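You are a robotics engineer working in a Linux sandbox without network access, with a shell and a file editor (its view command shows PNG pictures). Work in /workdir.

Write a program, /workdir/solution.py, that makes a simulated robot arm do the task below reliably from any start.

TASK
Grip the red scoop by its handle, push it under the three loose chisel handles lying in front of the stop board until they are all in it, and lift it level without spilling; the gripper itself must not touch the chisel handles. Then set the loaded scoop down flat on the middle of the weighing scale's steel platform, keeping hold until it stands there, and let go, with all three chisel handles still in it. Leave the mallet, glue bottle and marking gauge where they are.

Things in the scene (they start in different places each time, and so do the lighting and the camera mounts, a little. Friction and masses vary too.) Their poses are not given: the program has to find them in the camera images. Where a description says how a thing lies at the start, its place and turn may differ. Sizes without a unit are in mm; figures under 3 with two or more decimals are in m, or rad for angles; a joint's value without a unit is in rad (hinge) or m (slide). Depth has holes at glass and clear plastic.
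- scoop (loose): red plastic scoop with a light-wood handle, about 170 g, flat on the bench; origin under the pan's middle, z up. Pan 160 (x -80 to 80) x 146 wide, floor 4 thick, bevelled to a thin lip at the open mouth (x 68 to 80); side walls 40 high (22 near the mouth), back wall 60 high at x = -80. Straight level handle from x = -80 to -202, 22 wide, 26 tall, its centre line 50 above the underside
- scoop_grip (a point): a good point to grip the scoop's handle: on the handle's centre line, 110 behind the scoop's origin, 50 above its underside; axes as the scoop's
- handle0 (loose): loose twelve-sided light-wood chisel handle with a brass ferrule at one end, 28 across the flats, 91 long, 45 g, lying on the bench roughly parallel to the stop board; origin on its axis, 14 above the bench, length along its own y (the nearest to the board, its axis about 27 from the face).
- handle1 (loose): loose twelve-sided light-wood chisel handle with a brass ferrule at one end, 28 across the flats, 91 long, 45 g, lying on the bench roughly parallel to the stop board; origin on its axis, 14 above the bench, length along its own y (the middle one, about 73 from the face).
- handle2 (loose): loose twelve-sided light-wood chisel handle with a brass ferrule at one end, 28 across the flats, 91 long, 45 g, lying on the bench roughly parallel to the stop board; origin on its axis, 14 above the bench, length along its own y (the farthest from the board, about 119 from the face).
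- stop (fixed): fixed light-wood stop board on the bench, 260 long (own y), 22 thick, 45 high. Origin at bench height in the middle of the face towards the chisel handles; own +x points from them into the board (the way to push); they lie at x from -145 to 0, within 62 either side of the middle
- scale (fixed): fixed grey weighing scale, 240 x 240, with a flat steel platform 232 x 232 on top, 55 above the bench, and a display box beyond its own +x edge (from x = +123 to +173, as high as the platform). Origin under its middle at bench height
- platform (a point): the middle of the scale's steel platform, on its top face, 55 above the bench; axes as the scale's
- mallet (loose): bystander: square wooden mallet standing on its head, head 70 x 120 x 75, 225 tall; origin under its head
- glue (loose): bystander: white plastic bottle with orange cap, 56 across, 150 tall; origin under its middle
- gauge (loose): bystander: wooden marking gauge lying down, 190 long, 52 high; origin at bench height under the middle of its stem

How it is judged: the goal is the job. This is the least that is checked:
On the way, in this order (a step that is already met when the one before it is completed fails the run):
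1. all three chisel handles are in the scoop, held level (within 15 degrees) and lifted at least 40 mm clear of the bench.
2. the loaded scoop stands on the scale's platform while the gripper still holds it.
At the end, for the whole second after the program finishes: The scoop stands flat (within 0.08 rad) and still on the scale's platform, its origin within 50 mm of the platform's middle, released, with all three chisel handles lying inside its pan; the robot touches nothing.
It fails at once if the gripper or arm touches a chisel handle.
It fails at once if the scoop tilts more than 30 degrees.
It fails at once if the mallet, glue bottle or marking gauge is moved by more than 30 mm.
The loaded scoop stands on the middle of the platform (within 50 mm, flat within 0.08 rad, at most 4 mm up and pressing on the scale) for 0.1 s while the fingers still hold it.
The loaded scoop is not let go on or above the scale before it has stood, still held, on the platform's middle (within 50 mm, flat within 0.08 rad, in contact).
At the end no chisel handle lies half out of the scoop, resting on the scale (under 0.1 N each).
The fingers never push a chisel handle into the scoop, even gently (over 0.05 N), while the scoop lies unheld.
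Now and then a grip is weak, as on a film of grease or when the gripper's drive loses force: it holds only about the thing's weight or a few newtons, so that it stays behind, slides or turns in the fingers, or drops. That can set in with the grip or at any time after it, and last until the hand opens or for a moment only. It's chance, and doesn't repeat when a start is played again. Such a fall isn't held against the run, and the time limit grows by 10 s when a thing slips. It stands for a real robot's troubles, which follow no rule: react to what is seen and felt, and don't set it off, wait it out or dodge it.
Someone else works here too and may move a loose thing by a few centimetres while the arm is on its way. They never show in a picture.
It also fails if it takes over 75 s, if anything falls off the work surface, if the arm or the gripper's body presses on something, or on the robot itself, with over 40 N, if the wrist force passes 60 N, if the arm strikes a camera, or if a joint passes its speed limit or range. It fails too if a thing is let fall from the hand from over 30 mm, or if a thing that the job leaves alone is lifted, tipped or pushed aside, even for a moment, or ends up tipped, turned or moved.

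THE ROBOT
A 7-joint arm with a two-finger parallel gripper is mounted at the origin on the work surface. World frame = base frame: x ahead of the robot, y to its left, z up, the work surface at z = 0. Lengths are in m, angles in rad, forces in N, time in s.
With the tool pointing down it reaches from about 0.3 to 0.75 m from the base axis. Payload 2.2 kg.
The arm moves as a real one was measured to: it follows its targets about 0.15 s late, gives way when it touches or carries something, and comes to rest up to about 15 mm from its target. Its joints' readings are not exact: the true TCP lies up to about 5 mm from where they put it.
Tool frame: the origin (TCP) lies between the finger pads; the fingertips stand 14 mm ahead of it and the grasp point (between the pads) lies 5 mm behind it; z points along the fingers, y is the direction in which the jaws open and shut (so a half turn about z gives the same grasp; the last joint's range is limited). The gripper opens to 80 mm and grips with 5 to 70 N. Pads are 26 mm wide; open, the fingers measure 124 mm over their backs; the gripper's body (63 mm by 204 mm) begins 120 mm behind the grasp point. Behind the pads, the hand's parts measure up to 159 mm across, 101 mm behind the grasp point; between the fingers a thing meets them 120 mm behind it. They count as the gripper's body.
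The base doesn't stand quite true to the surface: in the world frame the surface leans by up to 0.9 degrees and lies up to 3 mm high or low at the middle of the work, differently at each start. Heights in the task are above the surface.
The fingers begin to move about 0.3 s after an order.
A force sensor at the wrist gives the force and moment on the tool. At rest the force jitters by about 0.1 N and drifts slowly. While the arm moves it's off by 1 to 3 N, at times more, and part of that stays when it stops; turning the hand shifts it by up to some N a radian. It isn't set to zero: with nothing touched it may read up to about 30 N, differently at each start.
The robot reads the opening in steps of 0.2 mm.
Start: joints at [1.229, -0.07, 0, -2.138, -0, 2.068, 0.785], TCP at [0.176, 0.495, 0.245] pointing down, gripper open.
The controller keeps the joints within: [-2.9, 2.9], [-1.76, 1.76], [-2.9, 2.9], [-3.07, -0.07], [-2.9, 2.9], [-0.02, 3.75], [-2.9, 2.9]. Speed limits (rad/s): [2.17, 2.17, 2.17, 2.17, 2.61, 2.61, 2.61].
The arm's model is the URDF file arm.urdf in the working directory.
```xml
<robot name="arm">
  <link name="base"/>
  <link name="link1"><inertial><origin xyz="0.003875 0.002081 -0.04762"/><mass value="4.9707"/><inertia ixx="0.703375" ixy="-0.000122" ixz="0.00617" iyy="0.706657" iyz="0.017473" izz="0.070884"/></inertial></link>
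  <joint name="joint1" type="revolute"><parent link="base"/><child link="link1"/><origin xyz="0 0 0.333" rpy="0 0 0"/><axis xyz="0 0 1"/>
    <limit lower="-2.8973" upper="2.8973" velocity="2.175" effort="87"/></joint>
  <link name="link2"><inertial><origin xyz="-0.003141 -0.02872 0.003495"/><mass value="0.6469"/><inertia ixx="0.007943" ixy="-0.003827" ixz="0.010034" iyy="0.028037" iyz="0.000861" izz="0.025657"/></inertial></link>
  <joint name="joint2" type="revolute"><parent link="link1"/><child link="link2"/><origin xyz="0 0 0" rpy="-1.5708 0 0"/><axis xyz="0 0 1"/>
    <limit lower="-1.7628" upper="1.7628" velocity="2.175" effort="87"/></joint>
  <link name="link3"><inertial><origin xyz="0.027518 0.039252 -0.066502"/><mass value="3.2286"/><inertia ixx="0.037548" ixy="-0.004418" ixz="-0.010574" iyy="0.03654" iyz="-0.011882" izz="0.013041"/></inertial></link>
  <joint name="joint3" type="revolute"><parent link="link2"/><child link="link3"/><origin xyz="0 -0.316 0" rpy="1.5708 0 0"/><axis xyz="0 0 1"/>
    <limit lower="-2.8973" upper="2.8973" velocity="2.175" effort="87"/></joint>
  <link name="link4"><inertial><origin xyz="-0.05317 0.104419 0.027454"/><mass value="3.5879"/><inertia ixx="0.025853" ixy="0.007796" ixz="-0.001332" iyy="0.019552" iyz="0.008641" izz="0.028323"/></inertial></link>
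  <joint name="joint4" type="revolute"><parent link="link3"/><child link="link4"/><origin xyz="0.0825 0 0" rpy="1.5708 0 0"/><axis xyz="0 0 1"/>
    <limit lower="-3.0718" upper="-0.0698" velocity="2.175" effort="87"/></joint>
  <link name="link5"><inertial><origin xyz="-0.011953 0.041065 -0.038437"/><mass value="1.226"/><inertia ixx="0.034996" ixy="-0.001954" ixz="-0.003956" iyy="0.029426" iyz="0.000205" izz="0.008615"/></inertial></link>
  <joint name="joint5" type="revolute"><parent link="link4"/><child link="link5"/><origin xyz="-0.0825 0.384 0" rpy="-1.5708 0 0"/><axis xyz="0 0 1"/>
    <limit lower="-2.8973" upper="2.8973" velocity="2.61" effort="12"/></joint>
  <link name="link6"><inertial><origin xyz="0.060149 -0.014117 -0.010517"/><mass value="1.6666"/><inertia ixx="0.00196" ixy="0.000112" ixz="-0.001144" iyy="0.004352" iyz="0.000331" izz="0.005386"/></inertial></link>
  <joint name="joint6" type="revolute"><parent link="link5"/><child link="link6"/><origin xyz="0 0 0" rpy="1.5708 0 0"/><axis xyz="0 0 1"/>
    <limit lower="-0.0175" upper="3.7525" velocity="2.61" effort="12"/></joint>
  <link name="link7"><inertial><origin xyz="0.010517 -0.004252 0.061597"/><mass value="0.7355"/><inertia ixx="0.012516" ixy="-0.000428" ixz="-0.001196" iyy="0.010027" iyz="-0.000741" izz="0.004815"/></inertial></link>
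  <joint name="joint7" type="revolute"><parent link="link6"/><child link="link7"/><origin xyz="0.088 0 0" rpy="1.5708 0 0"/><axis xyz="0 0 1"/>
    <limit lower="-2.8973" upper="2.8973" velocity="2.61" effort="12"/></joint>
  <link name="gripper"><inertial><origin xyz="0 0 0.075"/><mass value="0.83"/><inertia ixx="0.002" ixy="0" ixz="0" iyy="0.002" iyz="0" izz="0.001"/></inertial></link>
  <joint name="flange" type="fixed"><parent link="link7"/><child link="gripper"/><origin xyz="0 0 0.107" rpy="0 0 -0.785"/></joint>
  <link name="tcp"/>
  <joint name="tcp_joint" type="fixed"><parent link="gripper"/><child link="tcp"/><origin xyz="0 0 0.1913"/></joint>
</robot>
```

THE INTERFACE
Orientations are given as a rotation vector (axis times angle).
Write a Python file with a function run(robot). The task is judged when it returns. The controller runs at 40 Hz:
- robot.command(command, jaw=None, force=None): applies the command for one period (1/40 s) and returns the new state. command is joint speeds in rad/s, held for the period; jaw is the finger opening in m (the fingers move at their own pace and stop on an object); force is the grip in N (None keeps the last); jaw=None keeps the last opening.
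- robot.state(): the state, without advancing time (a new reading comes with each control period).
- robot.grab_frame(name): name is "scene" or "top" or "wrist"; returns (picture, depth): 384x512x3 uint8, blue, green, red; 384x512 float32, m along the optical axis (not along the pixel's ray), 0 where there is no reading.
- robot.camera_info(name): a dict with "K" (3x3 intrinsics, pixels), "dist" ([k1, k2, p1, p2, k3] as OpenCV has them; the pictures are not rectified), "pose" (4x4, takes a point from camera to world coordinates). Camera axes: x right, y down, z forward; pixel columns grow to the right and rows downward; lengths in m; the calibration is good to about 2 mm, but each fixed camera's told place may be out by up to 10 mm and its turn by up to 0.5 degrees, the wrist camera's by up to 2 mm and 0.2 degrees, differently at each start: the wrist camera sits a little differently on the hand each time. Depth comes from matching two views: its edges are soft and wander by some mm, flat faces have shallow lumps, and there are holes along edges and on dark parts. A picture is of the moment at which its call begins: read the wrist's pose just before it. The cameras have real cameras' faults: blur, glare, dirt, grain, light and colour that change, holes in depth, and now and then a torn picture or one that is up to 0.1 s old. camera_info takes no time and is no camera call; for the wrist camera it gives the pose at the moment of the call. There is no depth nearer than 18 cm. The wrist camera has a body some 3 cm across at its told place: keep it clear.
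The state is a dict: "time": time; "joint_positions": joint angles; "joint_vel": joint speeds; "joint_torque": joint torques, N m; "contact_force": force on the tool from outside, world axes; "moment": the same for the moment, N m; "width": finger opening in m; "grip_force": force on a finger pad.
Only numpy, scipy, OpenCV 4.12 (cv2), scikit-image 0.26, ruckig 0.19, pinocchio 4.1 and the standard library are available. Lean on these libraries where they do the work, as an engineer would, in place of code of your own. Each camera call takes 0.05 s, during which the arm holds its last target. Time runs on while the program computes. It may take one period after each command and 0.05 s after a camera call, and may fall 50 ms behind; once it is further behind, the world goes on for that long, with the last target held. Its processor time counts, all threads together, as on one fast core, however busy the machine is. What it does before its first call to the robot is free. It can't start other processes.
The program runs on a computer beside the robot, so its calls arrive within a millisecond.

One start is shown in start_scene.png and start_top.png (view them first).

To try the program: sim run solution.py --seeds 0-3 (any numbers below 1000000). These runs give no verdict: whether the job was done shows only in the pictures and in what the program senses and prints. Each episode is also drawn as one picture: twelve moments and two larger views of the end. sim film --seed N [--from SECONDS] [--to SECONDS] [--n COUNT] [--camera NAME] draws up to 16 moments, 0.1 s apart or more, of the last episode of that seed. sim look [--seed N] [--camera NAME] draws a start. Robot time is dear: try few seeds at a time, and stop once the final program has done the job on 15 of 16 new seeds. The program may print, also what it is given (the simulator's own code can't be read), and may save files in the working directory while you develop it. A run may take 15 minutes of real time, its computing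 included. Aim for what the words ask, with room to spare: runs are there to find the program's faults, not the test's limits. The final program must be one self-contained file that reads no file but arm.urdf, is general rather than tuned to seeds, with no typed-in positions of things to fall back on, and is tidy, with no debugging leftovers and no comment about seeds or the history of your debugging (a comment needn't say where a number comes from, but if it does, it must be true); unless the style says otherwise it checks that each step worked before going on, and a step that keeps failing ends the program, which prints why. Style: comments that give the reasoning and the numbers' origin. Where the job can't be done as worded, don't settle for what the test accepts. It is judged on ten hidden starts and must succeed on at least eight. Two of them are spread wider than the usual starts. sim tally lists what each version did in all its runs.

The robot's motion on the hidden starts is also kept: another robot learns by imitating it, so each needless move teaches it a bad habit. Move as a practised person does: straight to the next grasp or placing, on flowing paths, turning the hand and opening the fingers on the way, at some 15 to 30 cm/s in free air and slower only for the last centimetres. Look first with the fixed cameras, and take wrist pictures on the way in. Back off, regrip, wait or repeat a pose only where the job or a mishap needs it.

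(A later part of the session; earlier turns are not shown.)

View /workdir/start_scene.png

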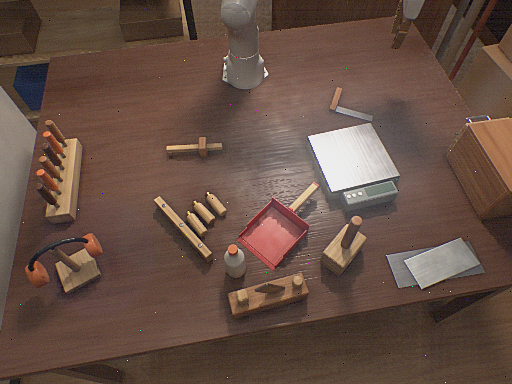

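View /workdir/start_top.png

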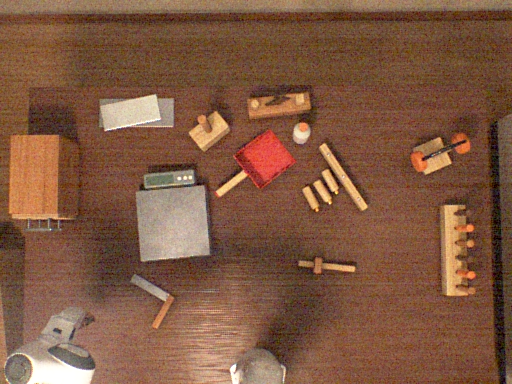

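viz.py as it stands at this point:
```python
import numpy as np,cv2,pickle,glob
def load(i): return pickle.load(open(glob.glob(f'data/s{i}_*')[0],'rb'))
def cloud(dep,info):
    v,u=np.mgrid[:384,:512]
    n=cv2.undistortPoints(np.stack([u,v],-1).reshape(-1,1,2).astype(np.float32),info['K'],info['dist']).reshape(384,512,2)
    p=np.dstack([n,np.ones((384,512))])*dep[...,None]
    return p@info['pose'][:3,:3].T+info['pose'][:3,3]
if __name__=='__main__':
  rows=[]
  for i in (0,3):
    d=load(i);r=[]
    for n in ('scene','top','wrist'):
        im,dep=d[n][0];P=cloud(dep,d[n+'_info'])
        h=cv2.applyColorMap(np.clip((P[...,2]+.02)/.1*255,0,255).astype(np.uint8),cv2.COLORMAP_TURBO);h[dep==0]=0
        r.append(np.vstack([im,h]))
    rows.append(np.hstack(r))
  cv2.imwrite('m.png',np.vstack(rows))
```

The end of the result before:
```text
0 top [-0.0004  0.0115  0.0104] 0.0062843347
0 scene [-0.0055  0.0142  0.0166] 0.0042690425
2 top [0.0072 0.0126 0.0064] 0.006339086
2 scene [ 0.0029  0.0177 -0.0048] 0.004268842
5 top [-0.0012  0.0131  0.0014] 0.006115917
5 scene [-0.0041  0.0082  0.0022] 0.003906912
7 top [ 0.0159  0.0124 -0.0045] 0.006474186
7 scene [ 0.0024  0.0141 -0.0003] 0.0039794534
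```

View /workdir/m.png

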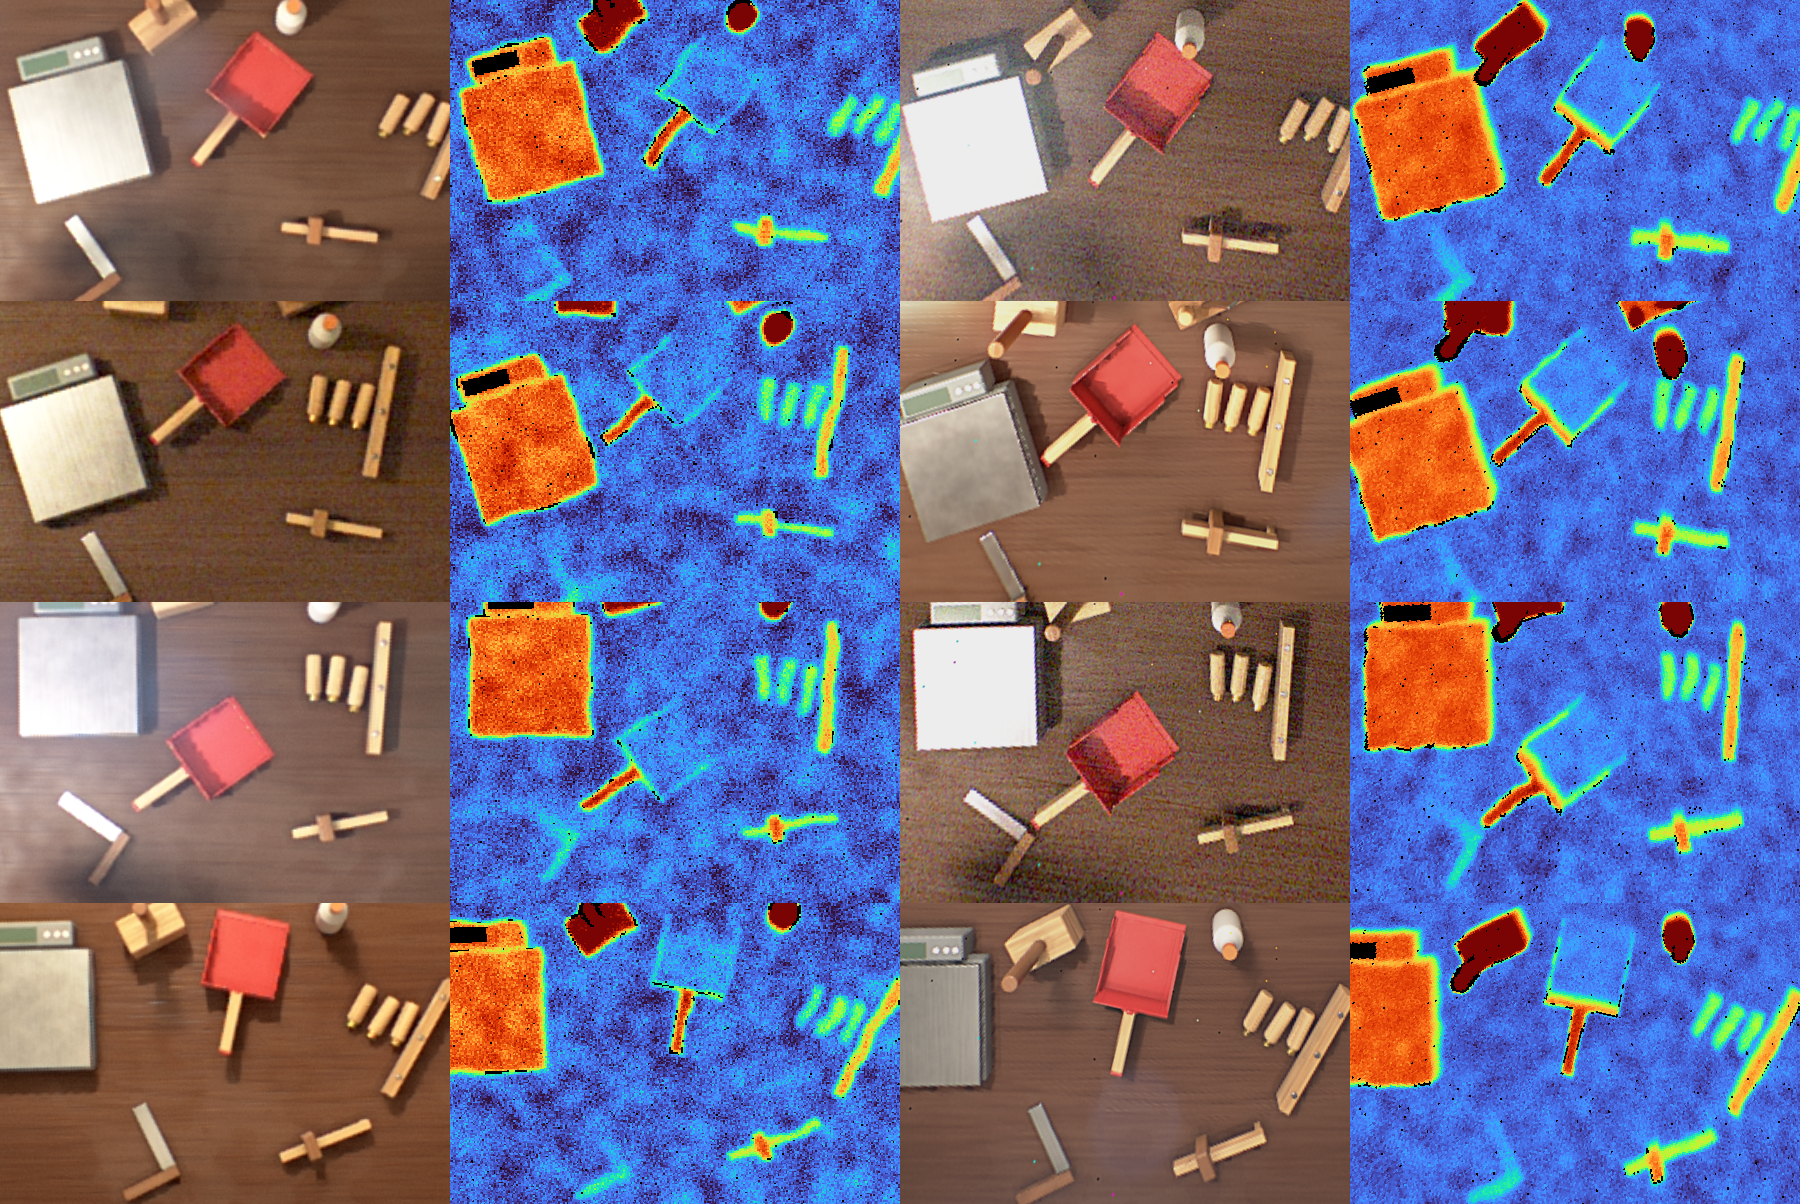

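```bash
cd /workdir; cat > v3.py <<'E'
from viz import *
import time
from scipy import ndimage
exec(open('v2.py').read().split('rows=[]')[0])
CELL=.004;X0,Y0=.1,-.65
GX,GY=np.meshgrid(np.arange(X0,.9,CELL),np.arange(Y0,.65,CELL),indexing='ij')
def match(m,boxes,half,yaws):
    a=np.arange(-half,half+1)*CELL;U,V=np.meshgrid(a,a,indexing='ij');best=(-9,)
    for y in yaws:
        c,s=np.cos(y),np.sin(y);u,v=c*U+s*V,-s*U+c*V;t=np.zeros(U.shape,'f');w=np.zeros(U.shape,'f')
        for x0,x1,y0,y1,val in boxes:
            k=(u>=x0)&(u<=x1)&(v>=y0)&(v<=y1);t[k]=val;w[k]=1
        r=cv2.filter2D(m,-1,t/np.maximum(t,0).sum(),borderType=cv2.BORDER_CONSTANT);i=np.unravel_index(r.argmax(),r.shape)
        if r[i]>best[0]:best=(r[i],GX[i],GY[i],y)
    return np.array(best)
ims=[]
for i in range(12):
    d=load(i);im,dep=d['top'][0];I=d['top_info'];t0=time.process_time();P=cloud(dep,I);c=plane(P,dep>0)
    h=P[...,2]-P[...,0]*c[0]-P[...,1]*c[1]-c[2];h[dep==0]=0;h=cv2.medianBlur(h.astype('f'),3)
    W=np.dstack([GX,GY,c[0]*GX+c[1]*GY+c[2]+.04]);T=np.linalg.inv(I['pose']);C=W@T[:3,:3].T+T[:3,3];uv=(C/C[...,2:])@I['K'].T
    u,v=uv[...,0].astype('f'),uv[...,1].astype('f');H=cv2.remap(h,u,v,1);col=cv2.remap(im,u,v,1).astype('f')
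    b=match(np.clip(H/.04,0,1),[(-.008,.034,-.15,.15,-.0),(.032,.05,-.13,.13,-.6),(-.03,-.01,-.13,.13,-.6),(0,.022,-.16,.16,-1),(0,.022,-.13,.13,1),(-.135,-.03,-.045,.045,.2)],45,np.radians(np.arange(-180,180,5)))
    s=match(((H>.04)&(H<.07)).astype('f'),[(-.145,.145,-.145,.145,-1),(-.12,.12,-.12,.12,1)],52,np.radians(np.arange(-45,45,5)))
    ok=(dep>0)&(h>.015)&(h<.3);ix=((P[ok][:,:2]-[X0,Y0])/CELL).round().astype(int);k=(ix>=0).all(1)&(ix<GX.shape).all(1)
    O=np.zeros(GX.shape,'f');np.maximum.at(O,tuple(ix[k].T),h[ok][k])
    print(i,b.round(3),np.degrees(b[3]).round(),s.round(3),round(time.process_time()-t0,2),O[110:170,160:220].max())
    o=cv2.applyColorMap(np.clip(O/.25*255,0,255).astype(np.uint8),cv2.COLORMAP_TURBO)
    o=cv2.resize(o,None,fx=2,fy=2,interpolation=0)
    def poly(x0,x1,w,cl):
        p=np.array([[x0,-w],[x1,-w],[x1,w],[x0,w]]);cs,sn=np.cos(b[3]),np.sin(b[3]);p=p@np.array([[cs,sn],[-sn,cs]])+b[1:3]
        cv2.polylines(o,[(((p-[X0,Y0])/CELL*2)[:,::-1]).astype(np.int32)],True,cl)
    poly(-.305,-.145,.073,(255,255,255));poly(-.427,-.305,.011,(255,255,255));poly(-.367,-.303,.102,(0,255,0));poly(-.47,-.37,.102,(0,0,255))
    ims.append(o[::-1,::-1][:330,60:560])
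cv2.imwrite('m.png',np.vstack([np.hstack(ims[k:k+3]) for k in range(0,12,3)]))
E
python3 v3.py
```

View /workdir/m.png

```text
0 [ 0.68   0.532 -0.446 -2.007] -115.0 [0.888 0.54  0.29  0.262] 2.5 0.2182537
1 [0.682 0.632 0.622 1.571] 90.0 [0.879 0.576 0.326 0.349] 2.59 0.2269627
2 [ 0.64   0.656  0.638 -1.571] -90.0 [0.902 0.508 0.298 0.349] 2.2 0.07353628
3 [ 0.652  0.48  -0.29  -1.658] -95.0 [0.923 0.484 0.314 0.087] 2.49 0.21936324
4 [0.693 0.644 0.618 1.571] 90.0 [0.887 0.564 0.366 0.087] 2.53 0.21935904
5 [ 0.649  0.628 -0.294 -1.658] -95.0 [0.89  0.656 0.29  0.   ] 2.47 0.0628575
6 [ 0.679  0.556 -0.386 -1.658] -95.0 [0.904 0.608 0.282 0.175] 2.4 0.1988426
7 [ 0.65   0.536 -0.374 -2.094] -120.0 [0.896 0.588 0.378 0.   ] 2.39 0.22128384
8 [ 0.648  0.448 -0.31  -1.571] -90.0 [0.896 0.512 0.29  0.087] 2.28 0.22372578
9 [0.688 0.656 0.618 1.571] 90.0 [0.886 0.636 0.29  0.349] 2.49 0.06557657
10 [0.665 0.648 0.618 1.571] 90.0 [0.901 0.556 0.346 0.349] 2.3 0.19968984
11 [0.642 0.628 0.618 1.571] 90.0 [0.894 0.516 0.262 0.175] 2.41 0.22310431
```

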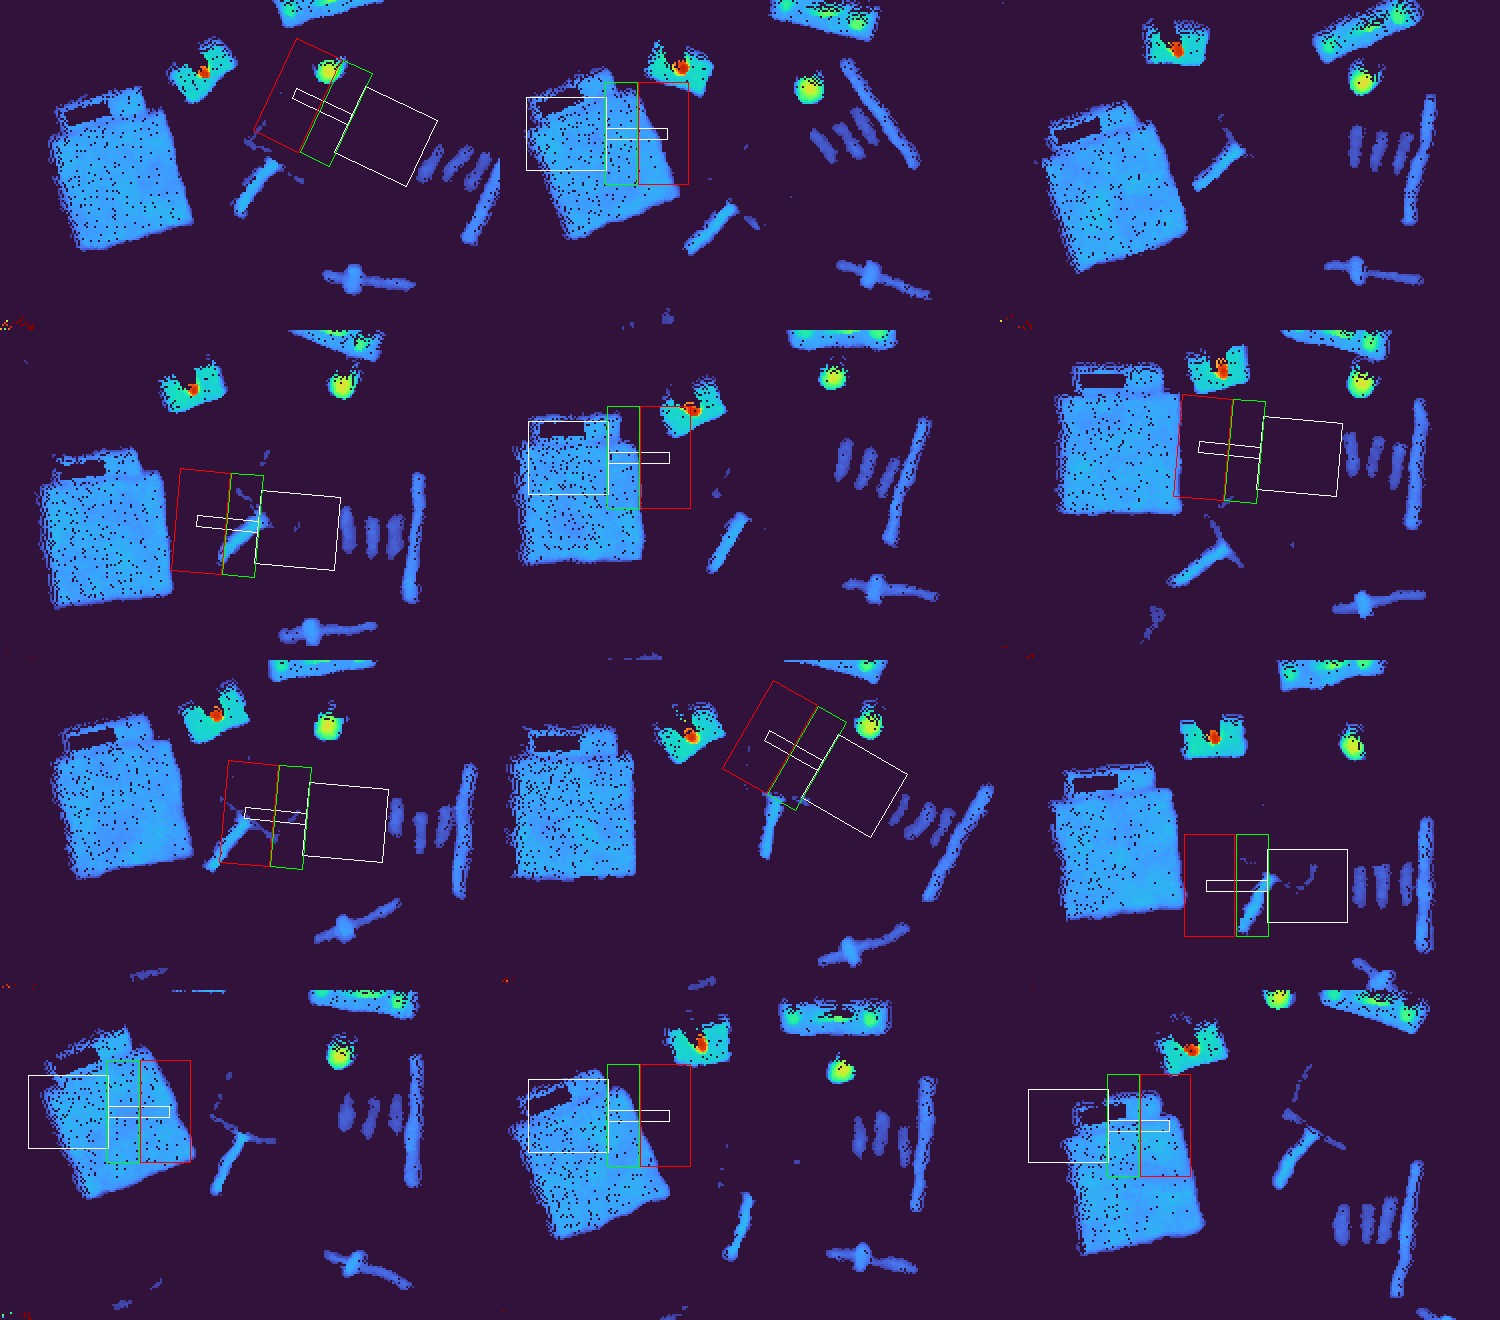

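```bash
cd /workdir; cat > probe.py <<'E'
import numpy as np, pinocchio as pin, pickle, cv2
from scipy.spatial.transform import Rotation as Rot
m=pin.buildModelFromUrdf('arm.urdf');D=m.createData();F=m.getFrameId('tcp')
def fk(q): pin.framesForwardKinematics(m,D,q);return D.oMf[F].homogeneous.copy()
def pose(p):
    T=np.eye(4);T[:3,:3]=Rot.from_euler('ZYX',[p[3],0,np.pi]).as_matrix();T[:3,3]=p[:3];return T
def ik(q,T):
    q=q.copy()
    for _ in range(3):
        C=fk(q);e=np.r_[T[:3,3]-C[:3,3],pin.log3(T[:3,:3]@C[:3,:3].T)]
        J=pin.computeFrameJacobian(m,D,q,F,pin.LOCAL_WORLD_ALIGNED);q+=np.linalg.pinv(J)@e
    return q
def run(r):
    s=r.state();q=s['joint_positions'].copy();T=fk(q);p=np.r_[T[:3,3],np.arctan2(T[1,0],T[0,0])]
    log=[];fr=[]
    def snap(n):
        i=r.camera_info(n);st=r.state();fr.append((n,i,st,r.grab_frame(n)))
    def go(g,dur,jaw=None,force=None,shots=()):
        nonlocal p,q
        n=int(dur*40);p0=p.copy()
        for k in range(1,n+1):
            u=k/n;p=p0+(np.array(g)-p0)*(10*u**3-15*u**4+6*u**5);qn=ik(q,pose(p));s=r.command((qn-q)*40,jaw,force);q=qn;log.append((q,s))
            if k in shots:snap('wrist')
    yaw=np.radians(-40.5);g=np.array([0.452,-0.008])
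    g=G;yaw=Y
    go([*g,.17,yaw],3,jaw=.07,shots=(60,80,100));go(p,.7);snap('wrist');snap('top');snap('scene')
    go([*g,.09,yaw],1);go(p,.7);snap('wrist');snap('top');snap('scene')
    go(p+[.02,0,0,0],1);go(p,.5);go(p+[-.02,0,0,0],1);go(p,.5);go(p+[0,0,-.01,0],1,jaw=.022);go(p,.7);snap('wrist')
    pickle.dump((log,fr),open('probe.pkl','wb'))
E
python3 - <<'E'
from viz import *
d=load(3);P=cloud(d['top'][0][1],d['top_info'])
a=np.median(P[233:238,235:240].reshape(-1,3),0);b=np.median(P[195:200,272:277].reshape(-1,3),0);print(a,b)
y=np.arctan2(*(b-a)[1::-1]);g=b[:2]-.11*np.array([np.cos(y),np.sin(y)])
open('probe.py','a').write(f'G={g.tolist()};Y={y}\n');print(g,y)
E
sim run probe.py --seeds 3-3
python3 - <<'E'
import pickle,numpy as np,cv2
from probe import *
log,fr=pickle.load(open('probe.pkl','rb'))
np.set_printoptions(precision=2,suppress=True,linewidth=200)
for k in range(0,len(log),8):
    q,s=log[k];A=fk(q);B=fk(s['joint_positions'])
    print('%.2f'%s['time'],A[:3,3]*1e3,(B-A)[:3,3]*1e3,np.degrees(s['joint_positions']-q),s['contact_force'],s['moment'],round(s['width'],3))
ims=[f[3][0] for f in fr]
ims+= [ims[0]*0]*(12-len(ims))
cv2.imwrite('m.png',np.vstack([np.hstack(ims[k:k+3]) for k in range(0,12,3)]))
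E
```

View /workdir/m.png

```text
[0.45340759 0.07000766 0.05659446] [ 0.58766863 -0.05024707  0.00281706]
[0.50573044 0.02314321] -0.7304224190549089
seed 3: ran (11.9 s)
  peaks (forces smoothed over 0.04 s; joint_speed as a share of its limit): {'wrist_N': 2.46, 'joint_speed': 0.23}; upsets: ['scoop was moved 25 mm at 2.1 s']
seed 3 drawn, picture: /workdir/pics/film_13_3.png
1 run
0.03 [175.71 493.87 244.42] [-0.  0. -0.] [-0.    0.07 -0.    0.1   0.   -0.12 -0.  ] [2.34 0.08 0.36] [ 0.   -0.02 -0.01] 0.08
0.23 [176.94 492.1  244.14] [-1.24  1.77  0.28] [ 0.1   0.27  0.09  0.37  0.01 -0.19 -0.24] [ 2.26 -0.07  0.33] [-0.   -0.03 -0.02] 0.08
0.42 [183.21 483.17 242.73] [-5.92  9.05  0.54] [ 0.58  1.25  0.36  1.57  0.06 -0.55 -1.4 ] [1.92 0.53 0.02] [ 0.05  0.02 -0.02] 0.072
0.62 [197.   463.5  239.62] [-9.81 19.33 -1.06] [ 1.14  3.14  0.64  3.59  0.23 -1.29 -3.09] [1.79 0.73 0.85] [ 0.1  -0.   -0.01] 0.07
0.82 [219.14 431.91 234.62] [-14.89  28.08  -0.09] [ 1.8   4.49  0.98  5.26  0.66 -2.32 -4.83] [ 2.4   1.61 -0.96] [ 0.13 -0.03 -0.01] 0.07
1.02 [249.09 389.19 227.87] [-21.01  33.7    2.48] [ 2.63  4.92  1.29  6.01  1.39 -3.4  -6.43] [1.78 1.27 0.17] [ 0.13 -0.02  0.  ] 0.07
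1.23 [285.25 337.62 219.72] [-24.39  38.06   3.6 ] [ 3.54  4.65  1.56  5.68  1.79 -3.62 -7.47] [ 2.02 -0.2  -0.04] [ 0.14 -0.05 -0.01] 0.07
1.43 [325.27 280.53 210.69] [-26.66  39.97   4.07] [ 4.23  3.48  1.81  4.4   1.96 -3.52 -7.93] [ 3.29 -0.05  1.11] [ 0.12 -0.09 -0.01] 0.07
1.68 [366.38 221.9  201.42] [-22.95  30.69   3.24] [ 3.43  1.34  1.51  2.12  1.71 -3.03 -7.29] [ 3.35 -1.41  0.67] [ 0.03 -0.12  0.01] 0.07
1.88 [405.69 165.84 192.56] [-31.37  39.6    6.32] [ 4.03 -1.01  2.38  0.24  1.15 -3.01 -6.76] [ 2.87 -0.75 -1.18] [ 0.19 -0.04  0.02] 0.07
2.12 [440.49 116.2  184.71] [-23.25  17.75   5.62] [ 1.64 -3.06  0.97 -1.91  0.18 -1.73 -5.45] [ 2.19 -1.95  0.91] [-0.06 -0.05 -0.02] 0.07
2.33 [468.6   76.1  178.37] [-28.02  25.6    6.04] [ 1.92 -4.23  1.7  -3.15 -1.15 -1.37 -4.43] [2.72 0.28 0.33] [0.2  0.01 0.01] 0.07
2.52 [488.66  47.49 173.85] [-21.98  15.08   5.18] [ 1.28 -3.89  1.1  -3.02 -2.52 -0.94 -3.14] [ 1.75 -1.9   0.49] [ 0.02 -0.08 -0.01] 0.07
2.77 [500.43  30.7  171.19] [-13.33   4.12   2.12] [ 0.55 -2.15  0.39 -1.73 -2.03 -0.78 -1.85] [ 2.78 -1.6   0.3 ] [ 0.09 -0.09  0.01] 0.07
2.98 [505.13  24.   170.14] [-9.99  2.72  1.26] [ 0.48 -1.41  0.24 -1.1  -1.66 -0.81 -0.89] [ 2.38 -1.23 -0.28] [ 0.12 -0.08  0.01] 0.07
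3.17 [505.73  23.14 170.  ] [-6.53 -1.79  0.47] [ 0.19 -0.72 -0.04 -0.5  -1.23 -0.82 -0.48] [ 2.2  -1.02  0.06] [ 0.1  -0.08  0.  ] 0.07
3.38 [505.73  23.14 170.  ] [-5.98 -1.74  0.29] [ 0.18 -0.59 -0.04 -0.4  -1.14 -0.82 -0.23] [ 2.07 -1.1   0.18] [ 0.16 -0.07  0.01] 0.07
3.58 [505.73  23.14 170.  ] [-5.96 -1.72  0.31] [ 0.18 -0.59 -0.04 -0.4  -1.13 -0.82 -0.18] [ 1.98 -1.24  0.11] [ 0.13 -0.08 -0.01] 0.07
3.77 [505.73  23.14 170.  ] [-5.96 -1.72  0.31] [ 0.18 -0.59 -0.04 -0.4  -1.13 -0.82 -0.17] [ 1.98 -1.06  0.  ] [ 0.15 -0.07  0.01] 0.07
4.12 [505.73  23.14 168.72] [-5.96 -1.72  1.6 ] [ 0.18 -0.72 -0.03 -0.32 -1.21 -1.01 -0.12] [ 1.89 -1.06  0.17] [ 0.14 -0.07  0.01] 0.07
4.33 [505.73  23.14 154.19] [-6.36 -1.53 14.38] [ 0.18 -1.96  0.05  0.54 -1.96 -3.12  0.57] [ 1.9  -1.24  0.42] [ 0.13 -0.05  0.02] 0.07
4.53 [505.73  23.14 126.26] [-6.9  -0.88 25.37] [ 0.24 -3.21  0.04  1.15 -3.11 -5.1   2.15] [ 2.1  -0.55  0.92] [ 0.15 -0.1   0.01] 0.07
4.72 [505.73  23.14 100.53] [-8.04 -1.07 19.63] [ 0.46 -2.83 -0.29  0.64 -3.5  -4.48  3.15] [ 2.16 -0.45 -0.36] [ 0.16 -0.09  0.01] 0.07
4.92 [505.73  23.14  90.3 ] [-6.7  -2.34  5.65] [ 0.61 -0.86 -0.53  0.37 -2.35 -2.56  2.4 ] [ 2.38 -1.09 -1.32] [ 0.15 -0.1   0.01] 0.07
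5.12 [505.73  23.14  90.  ] [-5.   -2.76 -0.75] [ 0.61  0.17 -0.54  0.37 -1.52 -1.54  1.78] [ 2.47 -1.02 -0.08] [ 0.16 -0.07  0.01] 0.07
5.33 [505.73  23.14  90.  ] [-4.46 -2.61 -0.61] [ 0.61  0.17 -0.54  0.37 -1.45 -1.44  1.73] [ 2.36 -0.84  0.06] [ 0.16 -0.09  0.02] 0.07
5.53 [505.73  23.14  90.  ] [-4.44 -2.61 -0.6 ] [ 0.61  0.17 -0.54  0.37 -1.45 -1.43  1.73] [ 2.39 -0.95  0.04] [ 0.16 -0.08  0.01] 0.07
5.88 [505.73  23.14  90.  ] [-4.44 -2.61 -0.6 ] [ 0.61  0.17 -0.54  0.37 -1.45 -1.43  1.73] [ 2.41 -0.79 -0.05] [ 0.14 -0.09  0.02] 0.07
6.08 [507.31  23.14  90.  ] [-5.98 -2.58 -0.59] [ 0.66 -0.08 -0.58  0.06 -1.62 -1.33  1.86] [ 2.36 -0.96  0.07] [ 0.14 -0.08  0.  ] 0.07
6.28 [512.96  23.14  90.  ] [-10.58  -2.04  -0.01] [ 0.84 -0.99 -0.71 -1.   -2.02 -0.91  2.15] [ 2.06 -0.85 -0.12] [ 0.14 -0.06  0.02] 0.07
6.47 [520.23  23.14  90.  ] [-12.25  -0.9    2.73] [ 1.07 -1.92 -0.88 -1.79 -2.21 -0.43  2.28] [ 1.87 -1.16  0.44] [ 0.16 -0.05  0.  ] 0.07
6.67 [524.92  23.14  90.  ] [-9.29 -1.45  2.68] [ 1.14 -1.6  -1.   -1.55 -1.95 -0.12  2.06] [ 2.1  -0.68  0.32] [ 0.14 -0.08  0.01] 0.07
6.88 [525.73  23.14  90.  ] [-5.1  -2.    1.25] [ 1.14 -0.78 -1.02 -0.83 -1.58 -0.06  1.8 ] [ 1.94 -0.99 -0.03] [ 0.15 -0.07  0.01] 0.07
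7.08 [525.73  23.14  90.  ] [-4.13 -2.13  0.8 ] [ 1.14 -0.56 -1.02 -0.64 -1.51 -0.06  1.75] [ 1.77 -1.13  0.23] [ 0.15 -0.05  0.  ] 0.07
7.28 [525.73  23.14  90.  ] [-4.09 -2.17  0.83] [ 1.13 -0.56 -1.02 -0.64 -1.51 -0.06  1.74] [ 1.81 -1.04  0.14] [ 0.14 -0.03  0.01] 0.07
7.47 [525.41  23.14  90.  ] [-3.77 -2.17  0.83] [ 1.12 -0.51 -1.02 -0.57 -1.48 -0.09  1.72] [ 1.89 -1.09  0.07] [ 0.14 -0.06  0.02] 0.07
7.67 [521.78  23.14  90.  ] [-0.13 -2.17  0.83] [ 0.98  0.07 -0.92  0.17 -1.11 -0.33  1.45] [ 1.88 -1.07  0.18] [ 0.16 -0.05  0.02] 0.07
7.88 [514.79  23.14  90.  ] [ 5.68 -2.3  -0.01] [ 0.73  1.18 -0.75  1.46 -0.38 -0.79  0.91] [ 2.27 -1.29  0.67] [ 0.15 -0.08  0.01] 0.07
8.07 [508.36  23.14  90.  ] [ 6.26 -2.95 -4.18] [ 0.52  2.21 -0.59  2.13  0.32 -1.19  0.39] [ 2.37 -1.19  0.15] [ 0.16 -0.08  0.  ] 0.07
8.28 [505.81  23.14  90.  ] [ 3.62 -2.72 -5.66] [ 0.44  2.2  -0.54  1.94  0.61 -1.35  0.17] [ 1.87 -0.75 -0.01] [ 0.15 -0.07  0.02] 0.07
8.47 [505.73  23.14  90.  ] [ 1.38 -1.87 -4.3 ] [ 0.44  1.63 -0.53  1.49  0.62 -1.36  0.17] [ 2.06 -1.14  0.18] [ 0.14 -0.06  0.01] 0.07
8.68 [505.73  23.14  90.  ] [ 0.98 -1.71 -4.06] [ 0.44  1.53 -0.53  1.4   0.62 -1.36  0.17] [ 2.19 -0.88 -0.2 ] [ 0.12 -0.08  0.01] 0.07
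8.88 [505.73  23.14  90.  ] [ 0.92 -1.72 -4.1 ] [ 0.44  1.53 -0.53  1.4   0.62 -1.36  0.17] [ 2.1  -0.98 -0.09] [ 0.15 -0.08  0.02] 0.07
9.07 [505.73  23.14  89.21] [ 0.89 -1.71 -3.33] [ 0.45  1.43 -0.56  1.41  0.53 -1.47  0.23] [ 2.2  -0.75 -0.12] [ 0.13 -0.08  0.02] 0.07
9.28 [505.73  23.14  86.39] [ 0.04 -1.67 -1.1 ] [ 0.51  1.05 -0.62  1.39  0.2  -1.85  0.46] [ 1.88 -1.14  0.  ] [ 0.13 -0.1   0.02] 0.062
9.47 [505.73  23.14  82.75] [-1.74 -1.54  0.94] [ 0.58  0.56 -0.7   1.2  -0.23 -2.19  0.77] [ 2.01 -1.2   0.18] [ 0.13 -0.11  0.02] 0.042
9.68 [505.73  23.14  80.41] [-3.06 -1.42  1.41] [ 0.63  0.24 -0.72  0.88 -0.51 -2.09  0.97] [ 2.15 -1.18  0.14] [ 0.14 -0.1   0.  ] 0.024
9.88 [505.73  23.14  80.  ] [-3.6  -1.37  0.86] [ 0.64  0.18 -0.7   0.69 -0.56 -1.87  1.  ] [ 2.04 -1.05  0.17] [ 0.14 -0.09  0.01] 0.022
10.07 [505.73  23.14  80.  ] [-3.51 -1.38  0.81] [ 0.64  0.18 -0.7   0.67 -0.56 -1.82  1.  ] [ 2.28 -0.84  0.22] [ 0.14 -0.08  0.01] 0.022
10.28 [505.73  23.14  80.  ] [-3.49 -1.38  0.81] [ 0.64  0.18 -0.7   0.67 -0.56 -1.82  1.  ] [ 2.25 -0.97  0.19] [ 0.13 -0.09  0.01] 0.022
10.47 [505.73  23.14  80.  ] [-3.49 -1.38  0.81] [ 0.64  0.18 -0.7   0.67 -0.56 -1.82  1.  ] [ 2.1  -1.01  0.17] [ 0.14 -0.09  0.  ] 0.022
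```

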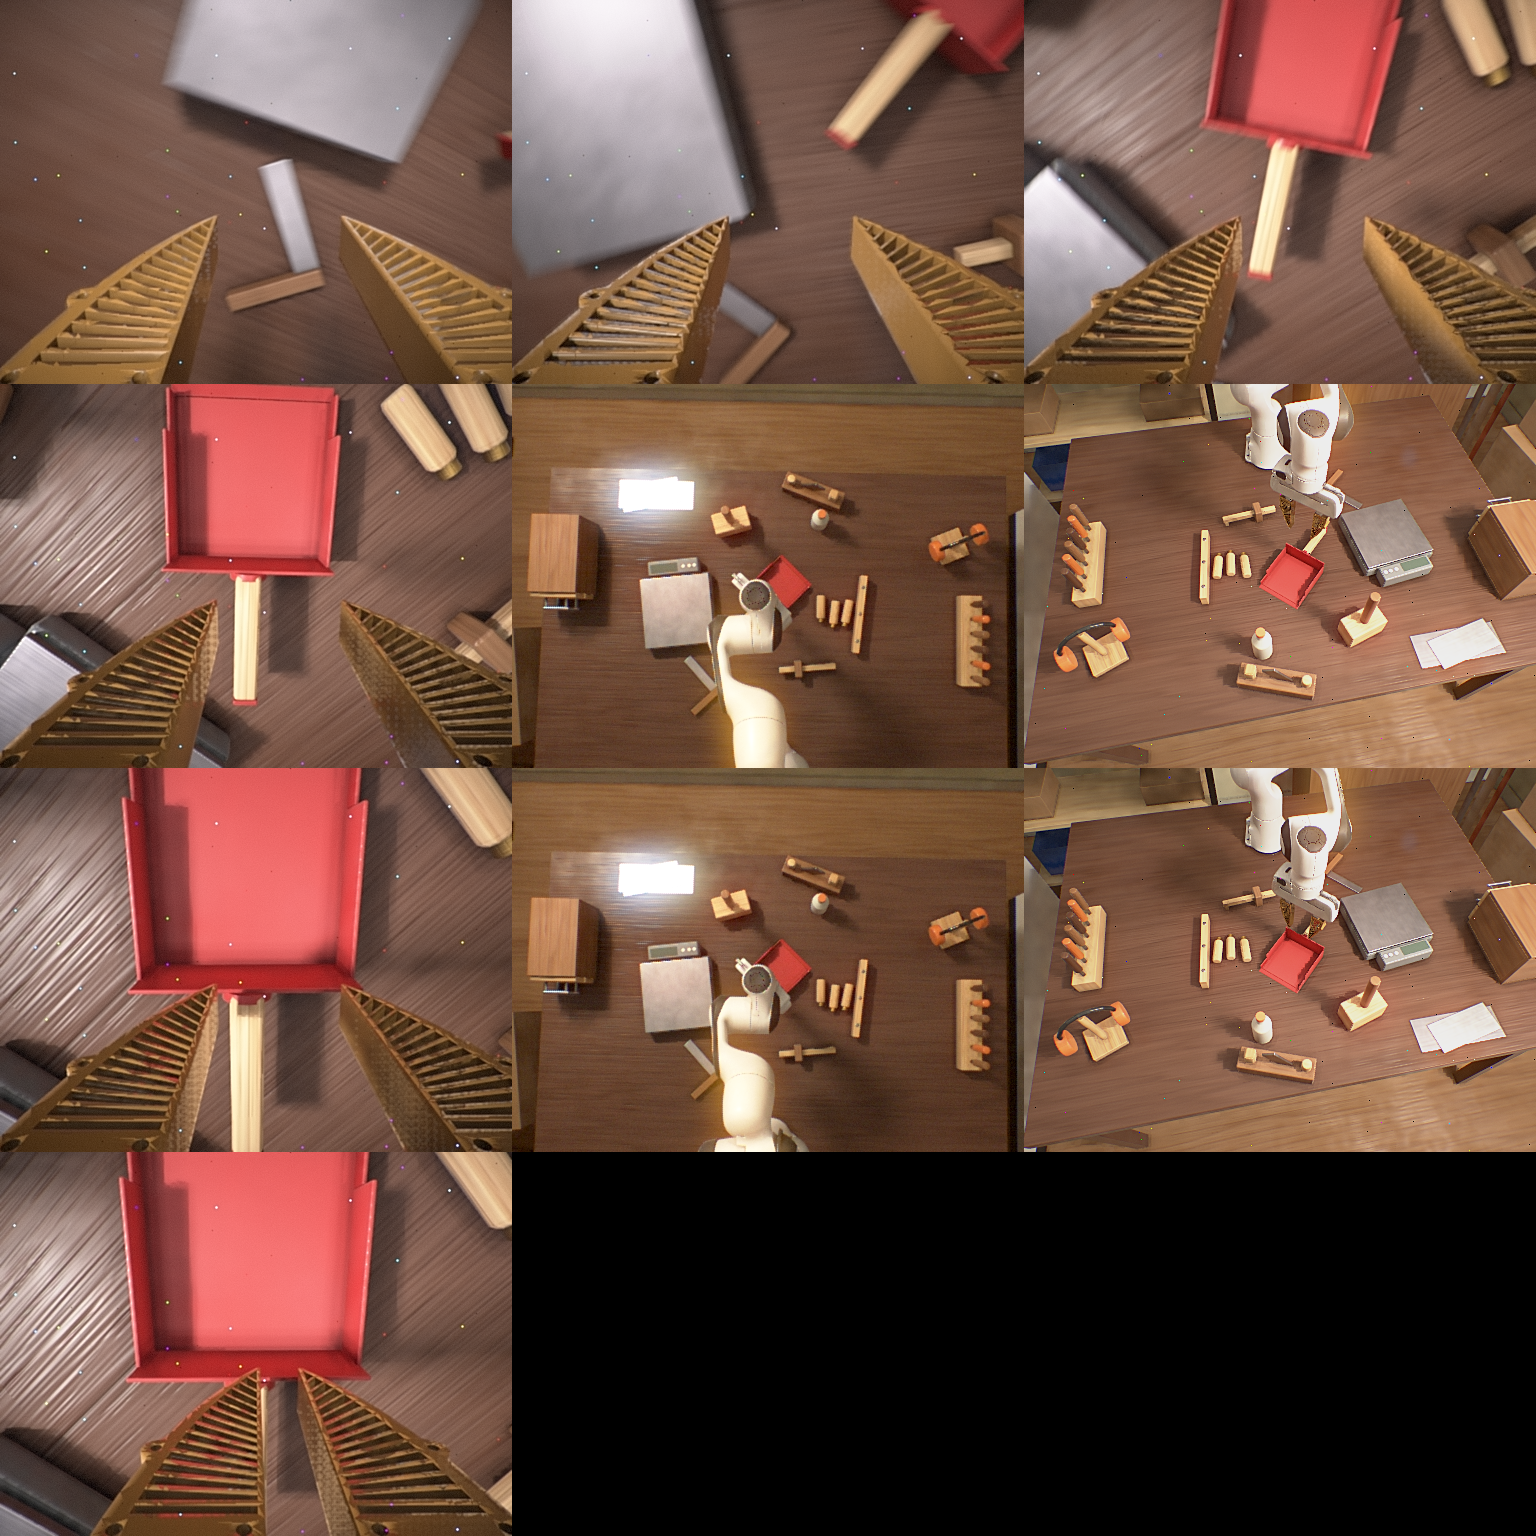

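```bash
cd /workdir; cat > ident.py <<'E'
import pickle,numpy as np
from probe import *
from scipy.optimize import least_squares
import matplotlib
E
python3 -c "import matplotlib; print('mpl')"; cat > ident.py <<'E'
import pickle,numpy as np
from probe import *
from scipy.optimize import least_squares
np.set_printoptions(precision=3,suppress=True,linewidth=200)
log,fr=pickle.load(open('probe.pkl','rb'))
t=np.array([s['time'] for q,s in log]);QD=np.array([q for q,s in log]);Q=np.array([s['joint_positions'] for q,s in log]);V=np.array([s['joint_vel'] for q,s in log])
Kx=np.diag([750,750,750,15,15,15.]);Kq=np.diag([40,30,50,25,35,25,10.]);Dx=np.diag([37,37,37,2,2,2.]);Dq=np.diag([4,6,5,5,3,2,1.])
A=np.gradient(V,t,axis=0)
for delay in (0,.0125,.025,.05):
  R=[]
  for k in range(len(t)):
    J=pin.computeFrameJacobian(m,D,Q[k],F,pin.LOCAL_WORLD_ALIGNED).copy();J[:3]+=np.cross(J[3:].T,-.1913*fk(Q[k])[:3,2]).T
    qd=np.array([np.interp(t[k]-delay,t,QD[:,j]) for j in range(7)]);M=pin.crba(m,D,Q[k])+np.eye(7)*.1
    R.append((J.T@Kx@J+Kq)@(qd-Q[k])-(J.T@Dx@J+Dq)@V[k]-M@A[k])
  R=np.array(R);print('delay',delay)
  for j in range(7):
    k=abs(V[:,j])>.015;X=np.c_[np.sign(V[k,j]),V[k,j],np.ones(k.sum())];c=np.linalg.lstsq(X,R[k,j],rcond=None)[0];print(j,c,np.std(X@c-R[k,j]).round(3),k.sum(),(V[k,j]>0).sum())
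  if delay==.025:
    for k in range(150,len(t),8):print(t[k].round(2),R[k],V[k])
E
python3 ident.py
```

```text
delay 0
0 [ 1.212 19.695 -1.212] 1.512 103 0
1 [ 1.34   4.42  -0.561] 0.887 170 109
2 [ 0.977 26.17  -0.977] 1.801 105 0
3 [0.993 6.247 0.111] 0.671 202 72
4 [0.976 2.535 0.02 ] 0.153 134 93
5 [0.484 0.407 0.484] 0.289 113 113
6 [0.323 3.137 0.031] 0.162 159 110
delay 0.0125
0 [ 1.066 16.103 -1.066] 1.204 103 0
1 [ 1.357  3.655 -0.65 ] 0.718 170 109
2 [ 0.85  21.254 -0.85 ] 1.423 105 0
3 [0.937 5.3   0.15 ] 0.533 202 72
4 [0.959 2.156 0.031] 0.12 134 93
5 [0.483 0.378 0.483] 0.241 113 113
6 [0.332 2.568 0.011] 0.126 159 110
delay 0.025
0 [ 0.92  12.511 -0.92 ] 0.909 103 0
1 [ 1.374  2.89  -0.738] 0.55 170 109
2 [ 0.723 16.337 -0.723] 1.057 105 0
3 [0.881 4.352 0.189] 0.397 202 72
4 [0.941 1.778 0.042] 0.086 134 93
5 [0.483 0.349 0.483] 0.194 113 113
6 [ 0.342  2.    -0.009] 0.091 159 110
4.08 [-0.571  0.257 -0.413  1.091  0.967  0.828  0.298] [-0.    -0.001 -0.001 -0.001  0.001 -0.     0.   ]
4.28 [-0.672  1.601 -0.614 -0.861  1.093  1.018  0.182] [ 0.     0.035  0.    -0.     0.026  0.001  0.001]
4.47 [-0.683  2.775 -0.66  -2.329  1.304  1.035 -0.287] [ 0.001  0.212 -0.001 -0.106  0.114  0.261 -0.001]
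4.68 [-0.629  2.658 -0.19  -2.152  1.383  1.109 -0.5  ] [-0.     0.338  0.001 -0.117  0.212  0.389 -0.113]
4.88 [-0.557  1.254  0.375 -1.034  1.187  1.117 -0.514] [-0.     0.26   0.    -0.023  0.182  0.245 -0.129]
5.08 [-0.504  0.417  0.434  0.072  0.98   1.059 -0.472] [-0.     0.035 -0.    -0.     0.039  0.045 -0.03 ]
5.28 [-0.524 -0.758  0.369  0.517  0.958  1.02  -0.444] [-0.     0.001 -0.001 -0.001  0.002  0.006 -0.002]
5.48 [-0.612 -0.731  0.28   0.467  0.959  1.011 -0.441] [-0.    -0.001  0.     0.     0.001 -0.     0.   ]
5.68 [-0.593 -0.682  0.305  0.448  0.955  1.011 -0.439] [-0.    -0.    -0.001  0.     0.    -0.001 -0.001]
6.02 [-0.562 -0.663  0.349  0.632  0.981  1.03  -0.444] [-0.    -0.     0.     0.     0.002  0.    -0.001]
6.22 [-0.783 -0.072  0.31   1.479  1.049  1.089 -0.454] [-0.     0.    -0.     0.012  0.026  0.003 -0.021]
6.42 [-1.066  0.639  0.348  1.631  1.078  0.819 -0.463] [-0.003  0.037 -0.     0.077  0.059  0.001 -0.044]
6.62 [-1.032  0.582  0.62   1.473  1.046  0.567 -0.466] [-0.009  0.106  0.     0.109  0.063  0.001 -0.049]
6.82 [-0.985  0.504  0.76   1.111  0.985  0.36  -0.451] [-0.001  0.07   0.     0.063  0.029  0.    -0.02 ]
7.02 [-0.977  0.498  0.762  1.03   0.961  0.302 -0.441] [-0.     0.004 -0.     0.003  0.002  0.001 -0.002]
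7.22 [-1.034  0.323  0.695  0.995  0.963  0.295 -0.438] [ 0. -0.  0.  0.  0.  0.  0.]
7.42 [-0.965  0.292  0.757  1.02   0.962  0.298 -0.436] [ 0.     0.001  0.     0.    -0.    -0.    -0.   ]
7.62 [-0.854  0.204  0.774  0.301  0.837  0.201 -0.415] [-0.001 -0.    -0.001 -0.001 -0.    -0.001  0.   ]
7.82 [-0.586 -0.667  0.711 -0.918  0.46   0.085 -0.338] [-0.    -0.     0.    -0.02   0.001 -0.    -0.   ]
8.02 [-0.156 -2.537  0.708 -0.869 -0.014  0.46  -0.249] [-0.     0.    -0.    -0.059 -0.    -0.    -0.   ]
8.22 [ 0.123 -2.601  0.767 -0.603 -0.364  0.681 -0.198] [-0.    -0.053  0.    -0.063 -0.    -0.001 -0.   ]
8.43 [ 0.064 -2.447  0.724 -0.431 -0.444  0.733 -0.198] [-0.    -0.042 -0.001 -0.03  -0.001 -0.    -0.   ]
8.62 [ 0.145 -2.361  0.801 -0.389 -0.44   0.765 -0.196] [-0.     0.     0.    -0.002  0.     0.    -0.   ]
8.82 [ 0.14  -2.359  0.791 -0.363 -0.442  0.779 -0.195] [ 0.     0.     0.001 -0.001 -0.    -0.001 -0.001]
9.02 [ 0.097 -2.255  0.77  -0.433 -0.418  0.772 -0.2  ] [-0.    -0.     0.001 -0.    -0.     0.    -0.   ]
9.22 [ 0.023 -1.696  0.8   -0.586 -0.267  0.887 -0.229] [ 0.001 -0.     0.002 -0.011 -0.     0.    -0.   ]
9.43 [-0.09  -0.802  0.834 -0.666 -0.001  0.999 -0.272] [ 0.     0.001  0.005 -0.028 -0.     0.025 -0.   ]
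9.62 [-0.241 -0.192  0.798 -0.566  0.223  1.018 -0.31 ] [ 0.     0.     0.006 -0.031  0.     0.038 -0.   ]
9.82 [-0.263 -0.088  0.799 -0.412  0.301  1.02  -0.323] [-0.    -0.001  0.002 -0.012 -0.     0.017  0.   ]
10.02 [-0.272 -0.152  0.793 -0.361  0.293  1.014 -0.328] [ 0.     0.001 -0.     0.     0.001  0.002  0.   ]
10.22 [-0.257 -0.152  0.806 -0.351  0.304  1.015 -0.325] [-0.    -0.    -0.    -0.001 -0.001  0.     0.   ]
10.42 [-0.271 -0.156  0.795 -0.348  0.304  1.011 -0.329] [ 0.     0.    -0.    -0.    -0.     0.     0.001]
delay 0.05
0 [ 0.625  5.567 -0.625] 0.296 103 0
1 [ 1.421  1.235 -0.913] 0.227 170 109
2 [ 0.478  6.711 -0.478] 0.339 105 0
3 [0.764 2.434 0.273] 0.138 202 72
4 [0.911 0.977 0.062] 0.027 134 93
5 [0.484 0.297 0.484] 0.102 113 113
6 [ 0.361  0.87  -0.045] 0.047 159 110
Traceback (most recent call last):
  File "<string>", line 1, in <module>
    import matplotlib; print('mpl')
    ^^^^^^^^^^^^^^^^^
ModuleNotFoundError: No module named 'matplotlib'
```

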